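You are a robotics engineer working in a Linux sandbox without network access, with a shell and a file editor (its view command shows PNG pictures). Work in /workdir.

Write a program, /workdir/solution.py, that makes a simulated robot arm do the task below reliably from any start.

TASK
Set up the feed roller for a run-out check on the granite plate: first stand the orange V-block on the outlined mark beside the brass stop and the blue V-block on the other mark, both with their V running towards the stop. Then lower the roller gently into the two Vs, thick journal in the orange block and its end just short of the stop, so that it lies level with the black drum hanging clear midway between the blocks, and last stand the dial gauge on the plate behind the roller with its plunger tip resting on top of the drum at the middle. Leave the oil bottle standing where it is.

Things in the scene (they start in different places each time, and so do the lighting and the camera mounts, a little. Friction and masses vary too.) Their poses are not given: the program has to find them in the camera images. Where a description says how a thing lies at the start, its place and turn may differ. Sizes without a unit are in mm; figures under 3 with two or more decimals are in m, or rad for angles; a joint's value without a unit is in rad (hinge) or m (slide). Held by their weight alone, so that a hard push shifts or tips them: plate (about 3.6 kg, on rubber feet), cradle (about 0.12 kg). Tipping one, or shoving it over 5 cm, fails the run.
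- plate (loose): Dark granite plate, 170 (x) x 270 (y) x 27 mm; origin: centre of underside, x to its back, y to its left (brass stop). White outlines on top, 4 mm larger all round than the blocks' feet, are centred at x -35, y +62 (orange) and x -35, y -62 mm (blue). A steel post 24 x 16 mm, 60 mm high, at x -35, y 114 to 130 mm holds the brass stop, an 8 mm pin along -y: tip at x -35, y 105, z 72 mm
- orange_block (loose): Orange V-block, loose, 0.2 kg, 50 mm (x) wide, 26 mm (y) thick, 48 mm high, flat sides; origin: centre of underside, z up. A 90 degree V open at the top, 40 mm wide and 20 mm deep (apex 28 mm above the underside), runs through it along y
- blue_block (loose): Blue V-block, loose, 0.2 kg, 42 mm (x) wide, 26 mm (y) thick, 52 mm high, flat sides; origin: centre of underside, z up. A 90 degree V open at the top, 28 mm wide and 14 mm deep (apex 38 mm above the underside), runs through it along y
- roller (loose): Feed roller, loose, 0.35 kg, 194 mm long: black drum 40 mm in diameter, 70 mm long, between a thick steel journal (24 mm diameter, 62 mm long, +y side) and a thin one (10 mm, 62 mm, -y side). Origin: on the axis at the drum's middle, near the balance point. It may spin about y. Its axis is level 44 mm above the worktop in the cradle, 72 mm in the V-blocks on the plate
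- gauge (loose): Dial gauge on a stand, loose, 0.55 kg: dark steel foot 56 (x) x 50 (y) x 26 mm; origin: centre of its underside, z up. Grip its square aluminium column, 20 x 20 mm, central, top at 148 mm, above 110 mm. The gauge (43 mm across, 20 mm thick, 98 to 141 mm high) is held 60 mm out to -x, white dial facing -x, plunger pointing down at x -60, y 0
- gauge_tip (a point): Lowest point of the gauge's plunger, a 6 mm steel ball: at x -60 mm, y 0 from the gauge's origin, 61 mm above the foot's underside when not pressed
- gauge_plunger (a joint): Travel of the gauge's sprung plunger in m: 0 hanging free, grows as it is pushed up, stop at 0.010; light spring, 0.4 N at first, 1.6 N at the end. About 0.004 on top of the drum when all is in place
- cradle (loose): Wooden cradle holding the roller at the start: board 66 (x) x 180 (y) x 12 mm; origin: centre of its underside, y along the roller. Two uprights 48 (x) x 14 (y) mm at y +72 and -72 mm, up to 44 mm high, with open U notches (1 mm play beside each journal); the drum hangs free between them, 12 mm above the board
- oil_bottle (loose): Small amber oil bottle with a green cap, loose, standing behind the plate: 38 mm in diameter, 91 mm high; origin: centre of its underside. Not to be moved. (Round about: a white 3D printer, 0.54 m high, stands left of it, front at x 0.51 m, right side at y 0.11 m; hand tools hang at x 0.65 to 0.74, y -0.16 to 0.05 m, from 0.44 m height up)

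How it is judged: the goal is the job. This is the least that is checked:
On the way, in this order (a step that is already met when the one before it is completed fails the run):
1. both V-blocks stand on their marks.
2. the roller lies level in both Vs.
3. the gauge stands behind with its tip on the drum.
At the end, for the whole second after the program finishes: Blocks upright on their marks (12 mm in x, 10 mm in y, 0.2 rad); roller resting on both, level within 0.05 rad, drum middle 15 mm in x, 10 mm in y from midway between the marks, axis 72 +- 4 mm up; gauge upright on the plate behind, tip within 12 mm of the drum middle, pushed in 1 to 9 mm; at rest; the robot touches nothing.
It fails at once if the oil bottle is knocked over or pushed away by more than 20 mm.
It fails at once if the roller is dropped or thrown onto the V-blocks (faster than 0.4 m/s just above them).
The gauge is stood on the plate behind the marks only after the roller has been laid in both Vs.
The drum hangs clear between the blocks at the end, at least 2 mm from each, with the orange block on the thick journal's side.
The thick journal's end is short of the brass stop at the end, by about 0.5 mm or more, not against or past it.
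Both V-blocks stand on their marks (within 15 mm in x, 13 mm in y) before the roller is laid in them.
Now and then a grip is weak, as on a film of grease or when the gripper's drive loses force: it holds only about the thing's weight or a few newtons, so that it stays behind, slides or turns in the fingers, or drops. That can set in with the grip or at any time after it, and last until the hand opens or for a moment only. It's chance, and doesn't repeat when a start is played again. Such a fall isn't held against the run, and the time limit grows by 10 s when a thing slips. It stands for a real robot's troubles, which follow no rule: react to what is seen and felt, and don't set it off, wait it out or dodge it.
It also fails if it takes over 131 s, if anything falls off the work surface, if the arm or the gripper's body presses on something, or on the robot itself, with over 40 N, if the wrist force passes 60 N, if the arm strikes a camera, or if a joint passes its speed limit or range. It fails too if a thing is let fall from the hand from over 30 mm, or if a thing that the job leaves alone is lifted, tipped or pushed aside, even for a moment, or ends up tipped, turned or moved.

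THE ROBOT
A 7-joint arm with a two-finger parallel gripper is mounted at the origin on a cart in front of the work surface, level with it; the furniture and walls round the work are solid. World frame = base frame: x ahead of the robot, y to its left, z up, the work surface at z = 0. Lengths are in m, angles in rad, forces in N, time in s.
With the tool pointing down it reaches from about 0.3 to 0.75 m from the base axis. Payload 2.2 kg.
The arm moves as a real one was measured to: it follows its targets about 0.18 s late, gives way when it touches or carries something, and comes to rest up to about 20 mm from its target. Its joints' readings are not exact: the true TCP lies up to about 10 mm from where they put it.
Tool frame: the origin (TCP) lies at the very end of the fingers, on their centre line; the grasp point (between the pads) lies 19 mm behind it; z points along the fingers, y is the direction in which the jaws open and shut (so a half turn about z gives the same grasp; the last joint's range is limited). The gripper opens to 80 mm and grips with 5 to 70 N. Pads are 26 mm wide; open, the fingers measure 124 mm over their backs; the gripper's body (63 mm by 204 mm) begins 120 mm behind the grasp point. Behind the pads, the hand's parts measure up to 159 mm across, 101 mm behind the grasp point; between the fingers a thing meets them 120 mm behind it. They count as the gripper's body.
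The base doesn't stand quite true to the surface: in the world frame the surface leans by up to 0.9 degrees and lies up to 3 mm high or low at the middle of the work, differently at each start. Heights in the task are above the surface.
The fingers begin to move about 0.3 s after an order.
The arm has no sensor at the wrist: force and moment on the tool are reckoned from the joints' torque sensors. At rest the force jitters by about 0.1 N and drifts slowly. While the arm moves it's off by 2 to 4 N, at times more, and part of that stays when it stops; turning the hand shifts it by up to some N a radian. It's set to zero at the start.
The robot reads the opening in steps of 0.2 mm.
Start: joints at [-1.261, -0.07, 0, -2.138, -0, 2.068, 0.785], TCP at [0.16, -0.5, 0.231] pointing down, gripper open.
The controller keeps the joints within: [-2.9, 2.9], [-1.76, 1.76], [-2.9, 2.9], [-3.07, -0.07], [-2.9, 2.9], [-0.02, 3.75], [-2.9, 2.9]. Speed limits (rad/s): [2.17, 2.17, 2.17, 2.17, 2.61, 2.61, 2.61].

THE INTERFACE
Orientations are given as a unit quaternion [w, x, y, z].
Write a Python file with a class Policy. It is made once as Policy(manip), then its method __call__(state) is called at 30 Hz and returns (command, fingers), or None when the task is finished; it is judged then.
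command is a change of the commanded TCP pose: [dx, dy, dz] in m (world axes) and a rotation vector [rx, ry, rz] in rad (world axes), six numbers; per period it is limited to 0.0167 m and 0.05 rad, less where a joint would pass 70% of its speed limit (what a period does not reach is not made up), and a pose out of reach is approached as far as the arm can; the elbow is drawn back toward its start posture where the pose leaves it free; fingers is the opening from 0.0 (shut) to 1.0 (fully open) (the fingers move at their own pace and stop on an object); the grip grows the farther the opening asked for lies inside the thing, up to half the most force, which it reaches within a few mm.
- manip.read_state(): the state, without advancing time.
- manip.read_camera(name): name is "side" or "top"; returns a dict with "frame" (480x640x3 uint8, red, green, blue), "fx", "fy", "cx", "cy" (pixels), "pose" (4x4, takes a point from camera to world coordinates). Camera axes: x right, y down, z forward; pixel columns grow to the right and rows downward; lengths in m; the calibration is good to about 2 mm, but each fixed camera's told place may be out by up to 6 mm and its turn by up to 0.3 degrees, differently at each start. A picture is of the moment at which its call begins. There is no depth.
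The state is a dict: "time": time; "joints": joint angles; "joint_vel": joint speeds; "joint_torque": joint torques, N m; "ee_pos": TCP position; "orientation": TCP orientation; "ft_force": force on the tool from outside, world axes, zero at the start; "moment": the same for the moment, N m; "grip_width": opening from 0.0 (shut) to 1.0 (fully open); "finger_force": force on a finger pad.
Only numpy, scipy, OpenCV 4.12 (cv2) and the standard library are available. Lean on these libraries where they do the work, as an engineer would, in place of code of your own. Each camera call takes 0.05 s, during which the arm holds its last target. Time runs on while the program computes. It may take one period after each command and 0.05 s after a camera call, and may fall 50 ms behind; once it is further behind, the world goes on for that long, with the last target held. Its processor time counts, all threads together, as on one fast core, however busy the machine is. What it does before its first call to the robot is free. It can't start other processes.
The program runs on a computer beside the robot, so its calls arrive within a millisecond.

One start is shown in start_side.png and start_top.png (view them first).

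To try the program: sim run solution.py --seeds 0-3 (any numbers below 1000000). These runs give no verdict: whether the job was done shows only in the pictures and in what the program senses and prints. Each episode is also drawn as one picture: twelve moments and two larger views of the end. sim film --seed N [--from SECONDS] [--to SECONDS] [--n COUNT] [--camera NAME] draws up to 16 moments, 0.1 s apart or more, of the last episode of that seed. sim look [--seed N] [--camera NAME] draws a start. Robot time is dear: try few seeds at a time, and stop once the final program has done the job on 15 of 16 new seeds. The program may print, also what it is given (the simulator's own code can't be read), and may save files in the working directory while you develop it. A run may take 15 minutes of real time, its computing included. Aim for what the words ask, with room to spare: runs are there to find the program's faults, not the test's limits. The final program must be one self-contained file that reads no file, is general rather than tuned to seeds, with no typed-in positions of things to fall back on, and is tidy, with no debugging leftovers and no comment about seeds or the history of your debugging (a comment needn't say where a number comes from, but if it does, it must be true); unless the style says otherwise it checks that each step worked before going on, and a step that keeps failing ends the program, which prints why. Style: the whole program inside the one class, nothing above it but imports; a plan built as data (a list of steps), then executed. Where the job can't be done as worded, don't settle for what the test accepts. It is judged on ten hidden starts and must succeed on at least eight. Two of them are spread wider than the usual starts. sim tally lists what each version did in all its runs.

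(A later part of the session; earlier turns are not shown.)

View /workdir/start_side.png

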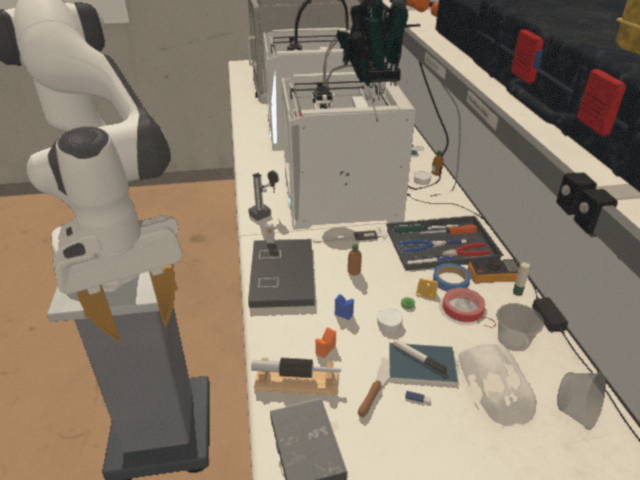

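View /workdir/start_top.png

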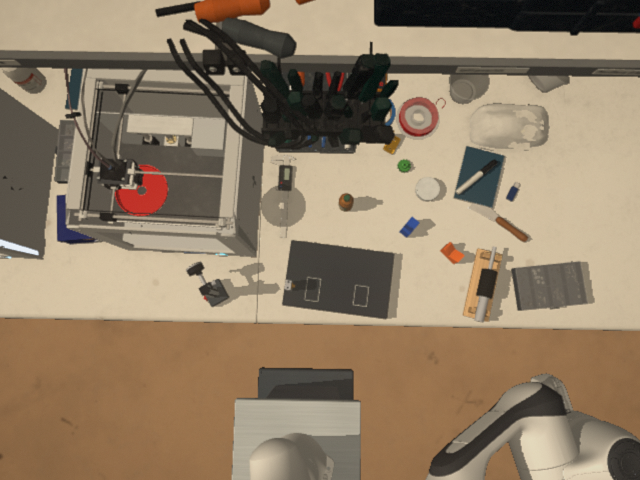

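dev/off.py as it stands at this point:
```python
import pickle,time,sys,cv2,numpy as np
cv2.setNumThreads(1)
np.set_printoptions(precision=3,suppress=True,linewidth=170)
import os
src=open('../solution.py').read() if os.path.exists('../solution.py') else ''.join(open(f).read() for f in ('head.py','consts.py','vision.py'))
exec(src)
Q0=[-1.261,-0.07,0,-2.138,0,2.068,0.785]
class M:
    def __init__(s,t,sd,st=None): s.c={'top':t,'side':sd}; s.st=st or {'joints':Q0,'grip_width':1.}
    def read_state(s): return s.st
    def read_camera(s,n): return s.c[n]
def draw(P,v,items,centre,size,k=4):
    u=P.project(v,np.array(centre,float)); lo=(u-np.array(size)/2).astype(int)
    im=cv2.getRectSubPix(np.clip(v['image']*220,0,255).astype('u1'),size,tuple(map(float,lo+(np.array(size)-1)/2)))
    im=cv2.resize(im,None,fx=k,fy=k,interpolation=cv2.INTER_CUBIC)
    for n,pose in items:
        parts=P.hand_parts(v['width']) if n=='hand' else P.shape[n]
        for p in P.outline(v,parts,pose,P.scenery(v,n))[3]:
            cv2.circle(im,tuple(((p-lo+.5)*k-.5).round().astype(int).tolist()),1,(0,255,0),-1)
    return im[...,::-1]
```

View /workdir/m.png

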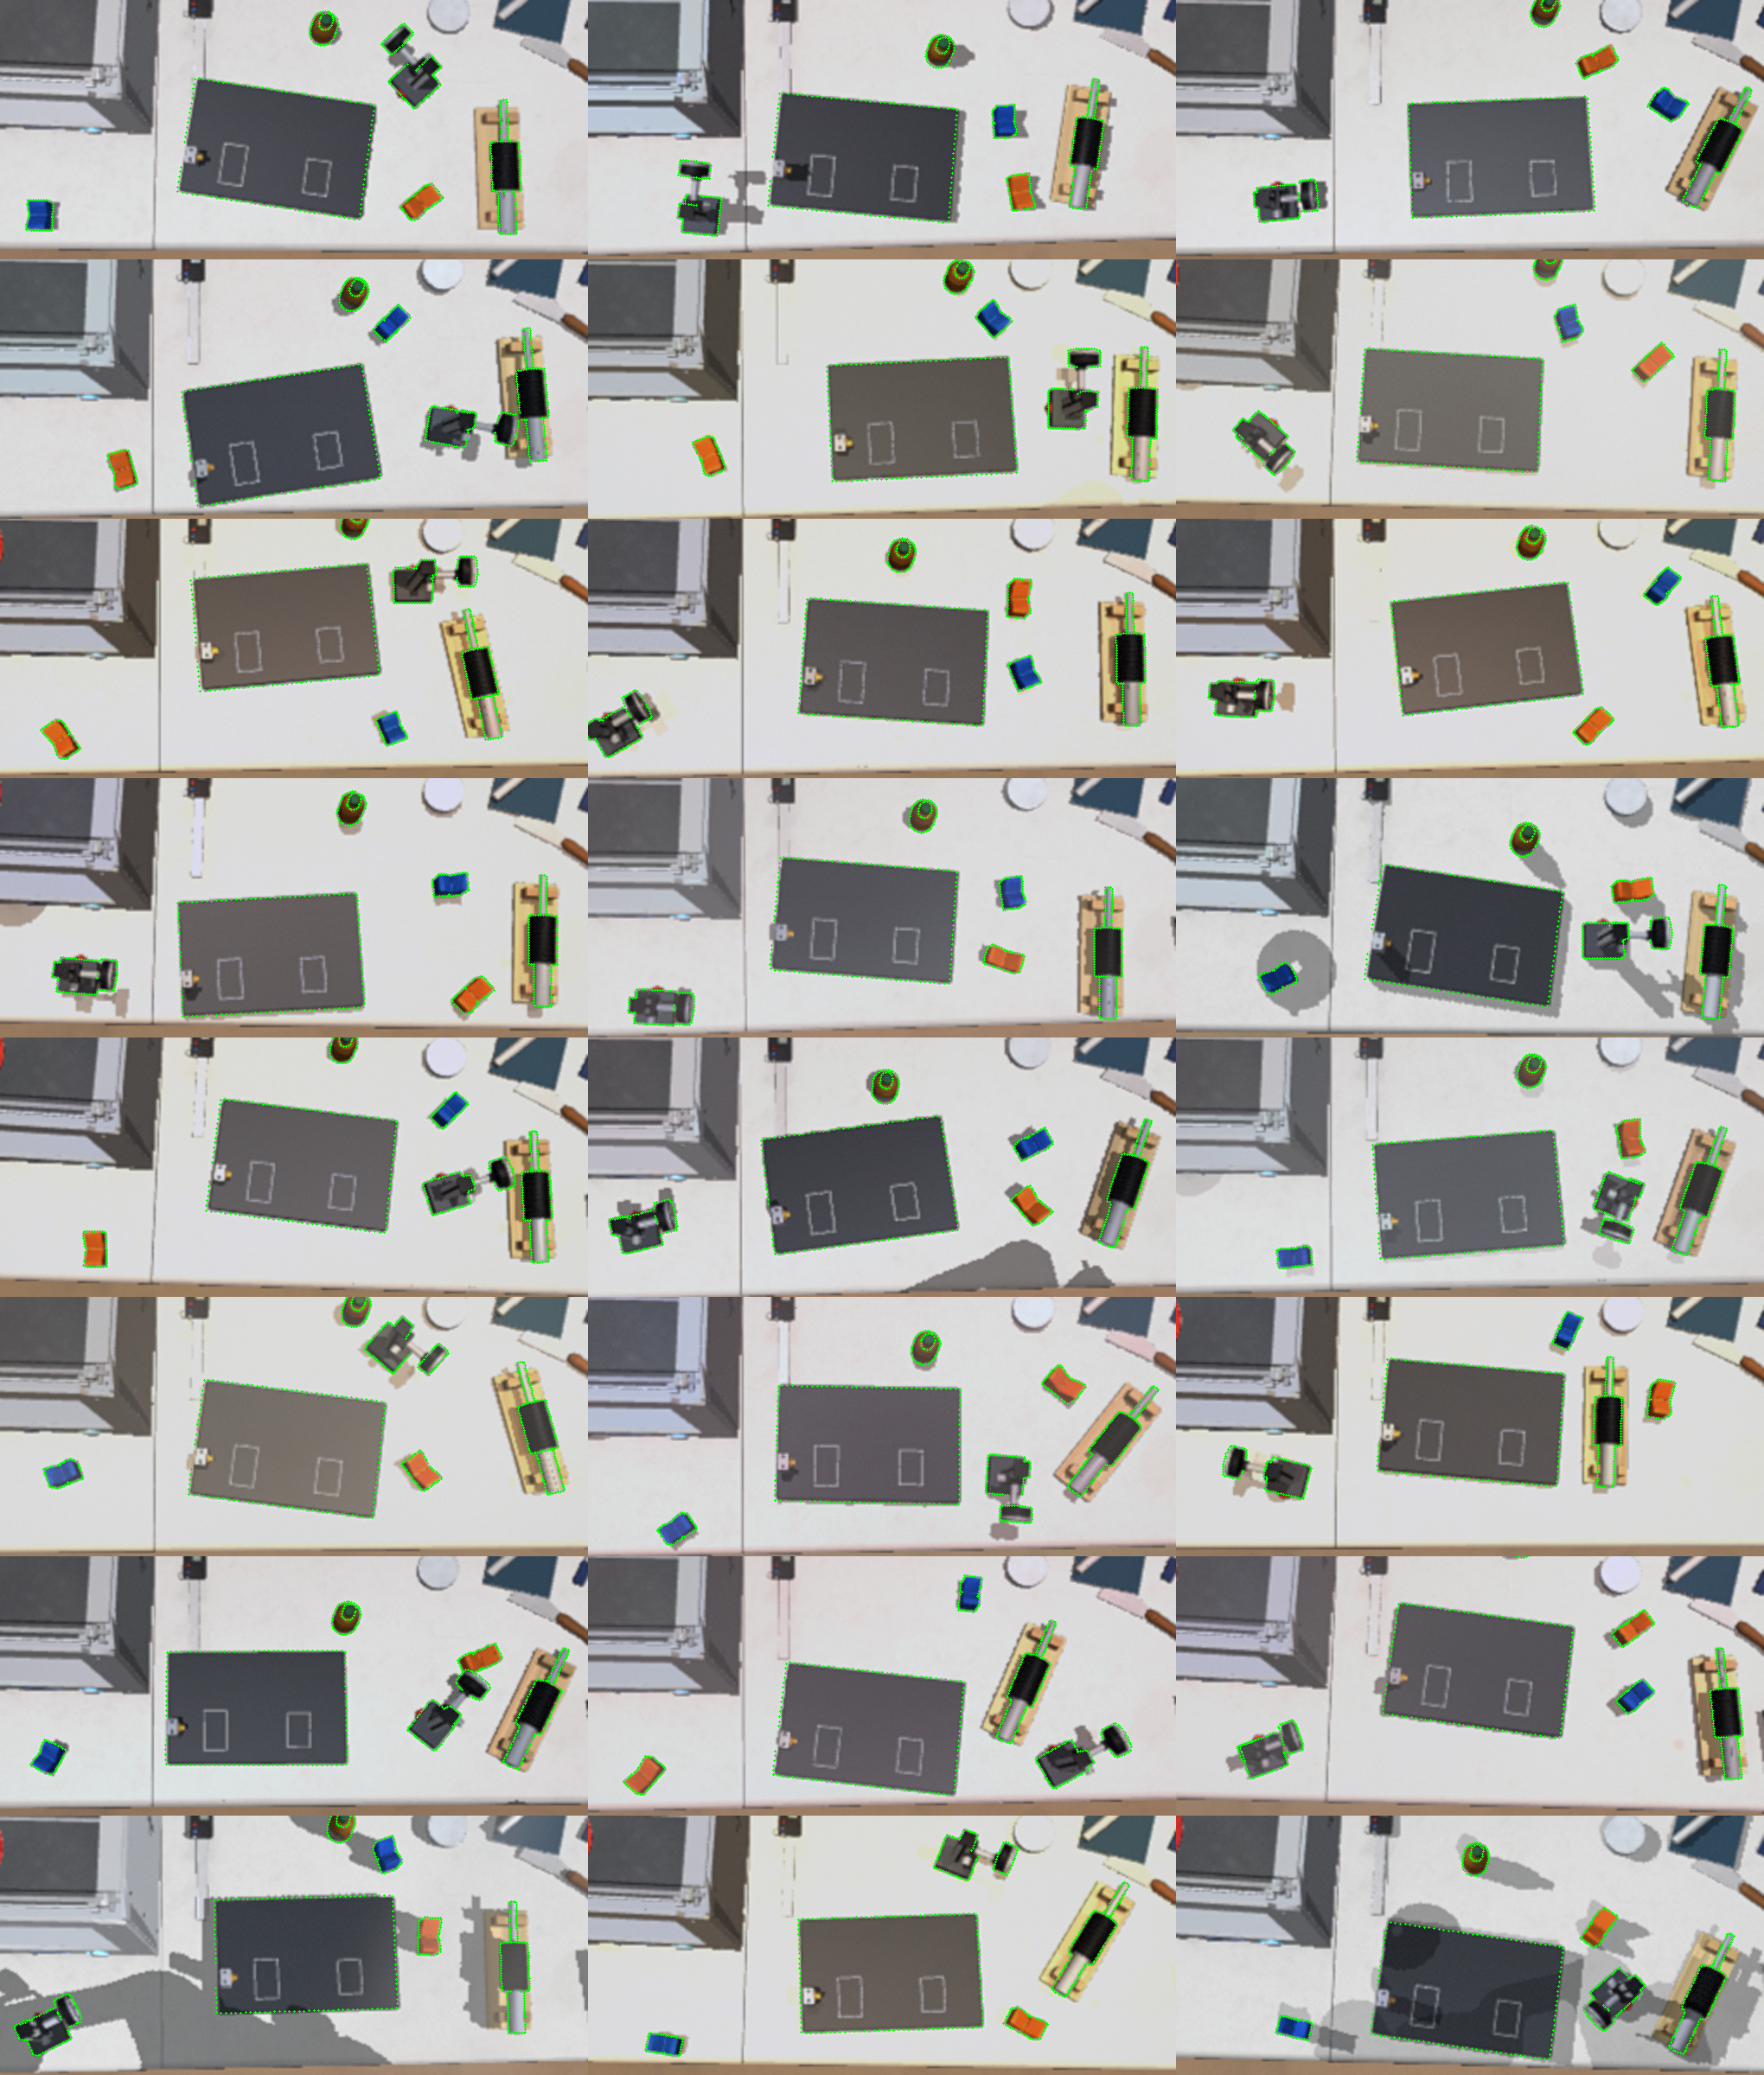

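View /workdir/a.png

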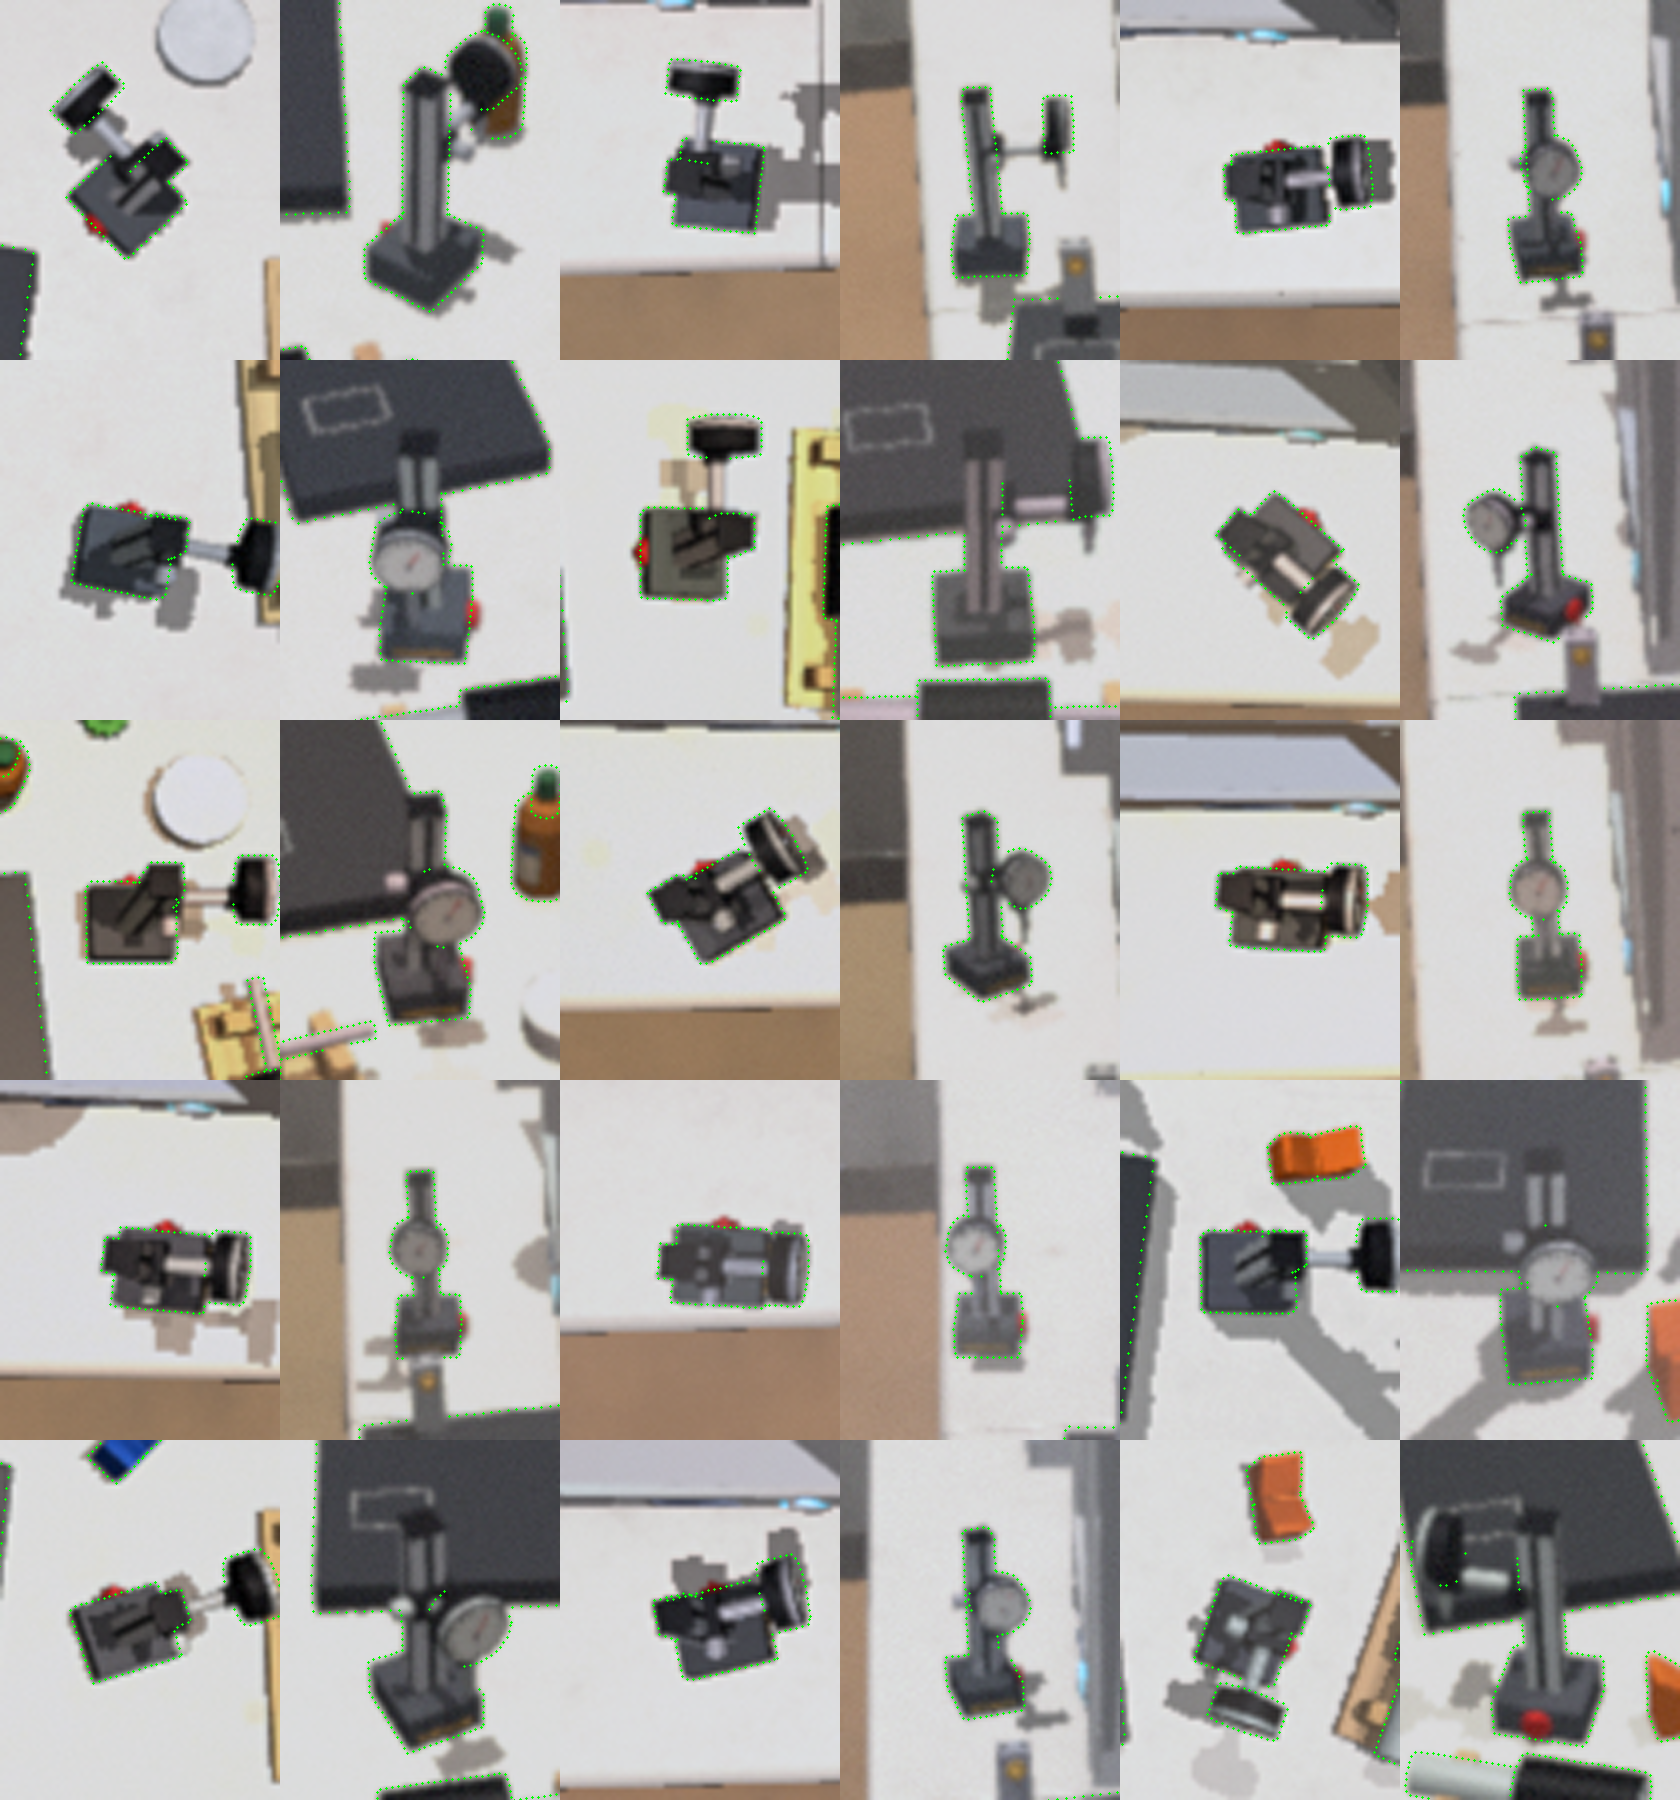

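```bash
cd /workdir/dev; cat > t2.py <<'E'
from off import *
log,sh=pickle.load(open('../data/p1.pkl','rb'))
P=Policy(M(sh[0][1],sh[0][2],sh[0][0]));V=[P.photo('top'),P.photo('side')]
for n in ('plate','roller','orange','blue','gauge'):
    pose,q=P.search(n,V,[P.frame(z=.044 if n=='roller' else 0)])
    pose,q=P.fit(n,V,lambda c:pose,P.STANDING,(8,4,2) if n=='plate' else (3,2),learn=True);P.pose[n]=pose
print(P.cal*1e3)
VV=[]
for st,t,s in sh:
    P.manip=M(t,s,st);VV.append([P.photo('top'),P.photo('side')])
for i in [8,5,6,7,9,10,11,0,1,2,3,4]:
    V=VV[i];g=lambda c:P.tool_pose(V[0]['joints'],c);t0=time.process_time();b=g(P.cal)
    pose,q=P.fit('hand',V,g,[.0007]*3+[.002]*3,(6,3,2),learn=True)
    print(i,round(q,2),P.gap(pose,b)*1e3,P.gap(pose,g(P.cal))*1e3,round(time.process_time()-t0,2))
print(P.cal*1e3);print(np.sqrt(np.diag(np.linalg.inv(P.cal_info)))*1e3)
o=[]
for V in VV:
    g=P.tool_pose(V[0]['joints'],P.cal);pose,q=P.fit('hand',V,lambda c:g,[.005]*3+[.002]*3,(3,2))
    print(round(q,2),P.gap(pose,g)*1e3, (g[:3,3]-P.chain(V[0]['joints'])[-1][:3,3])*1e3)
    o.append(draw(P,V[1],[('hand',g)],g[:3,3]-g[:3,2]*.04,(110,90),4))
o[10]=draw(P,VV[8][0],[('hand',P.tool_pose(VV[8][0]['joints'],P.cal))],[.39,-.1,.2],(110,90),4)
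cv2.imwrite('../m.png',np.vstack([np.hstack(o[i*4:i*4+4]) for i in range(3)]))
E
OMP_NUM_THREADS=1 python3 t2.py
```

View /workdir/m.png

```text
[-0.965 -0.045  0.757 -0.698  0.811  1.438  1.025 -0.401 -1.65  -1.047 -0.941 -2.09   0.291 -3.429 -4.613  0.     0.     0.     0.     0.     0.     0.   ]
8 0.97 [-3.093  0.457 -6.177 11.389  8.853 -9.285] [ 0.15   0.095 -0.22   0.553 -0.    -0.475] 0.03
5 0.97 [ 2.79   4.063  0.73   2.076 -0.063  1.352] [ 0.434  0.188  0.191 -0.216  0.681 -0.277] 0.02
6 1.0 [ 0.048  0.262  0.304 -0.027 -0.071  0.173] [-0.091  0.148  0.157 -0.131 -0.046  0.023] 0.02
7 1.0 [-0.171  0.047  0.144  0.164 -0.3   -1.757] [-0.145  0.055  0.07  -0.044 -0.109 -0.401] 0.02
9 0.96 [-0.703  1.132 -0.087  0.586  1.21   2.164] [-0.42   0.012  0.027 -0.01   0.171  0.534] 0.02
10 0.96 [-0.285  0.254  0.049  0.168  0.017  0.5  ] [-0.255  0.024  0.047 -0.016 -0.045  0.17 ] 0.02
11 1.0 [-0.175  0.132  0.133  0.205  0.247 -0.467] [-0.161  0.051  0.097 -0.03   0.031 -0.213] 0.02
0 0.96 [ 1.18   1.056  0.256  0.327 -0.57   0.156] [ 0.578  0.351  0.06  -0.466  0.13  -0.009] 0.02
1 0.92 [ 0.364  0.737  0.816 -1.976 -0.95  -0.564] [ 0.14   0.432  0.23  -0.548 -0.244 -0.346] 0.02
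2 0.95 [ 0.397 -0.136 -0.142 -0.828  0.075 -0.114] [ 0.183 -0.026 -0.105 -0.305  0.07  -0.055] 0.02
3 0.92 [-0.019 -0.057 -0.11   0.527 -0.42  -0.479] [ 0.012 -0.057 -0.037  0.179 -0.26  -0.273] 0.02
4 0.96 [ 0.281 -0.163 -0.309  0.315 -1.096  1.513] [ 0.139 -0.105 -0.181  0.073 -0.455  0.741] 0.02
[-2.164  0.432  2.301 -0.532  1.065  1.754 -0.828 -1.965  0.827 -0.962 -1.433 -1.933  1.228 -4.109 -4.368  3.698  4.17   3.064 -4.342 12.153 -3.043  8.194]
[2.222 2.245 2.426 1.733 1.658 1.62  1.992 1.695 2.119 1.241 1.5   1.481 1.228 2.029 2.673 3.128 2.652 3.307 2.689 2.056 3.057 2.405]
0.95 [-0.11   2.272 -2.383 -0.345  0.07   0.024] [ 4.044  5.972 -5.094]
0.92 [-0.238  3.782 -2.901 -0.376 -0.19  -0.167] [ 4.293  7.07  -4.713]
0.95 [ 0.056  1.219 -1.134 -0.316  0.113 -0.072] [ 4.293  7.059 -4.738]
0.91 [-0.004 -0.921  0.743  0.179 -0.159 -0.235] [ 4.272  7.101 -4.695]
0.98 [ 0.179 -0.02  -0.362  0.167 -0.617  0.722] [ 4.301  7.034 -4.785]
0.98 [-0.312 -0.197 -0.817 -0.133  0.622 -0.347] [ 0.494  7.954 -4.539]
0.99 [ 0.025  0.22  -0.464 -0.061  0.059 -0.051] [-3.001  6.533 -5.156]
0.91 [-0.18   0.168 -0.242 -0.014 -0.063 -0.201] [-3.22   6.428 -5.091]
0.97 [ 0.396 -0.39  -0.835  0.553 -0.036 -0.584] [-3.272  4.226 -5.88 ]
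0.96 [-0.157  0.314  0.291 -0.004  0.282  0.608] [-6.165  3.378 -6.636]
0.96 [-0.171  0.24   0.165 -0.002  0.083  0.281] [-6.34   3.183 -6.674]
1.0 [-0.126  0.428  0.496 -0.003  0.082 -0.215] [-6.323  3.249 -6.616]
```

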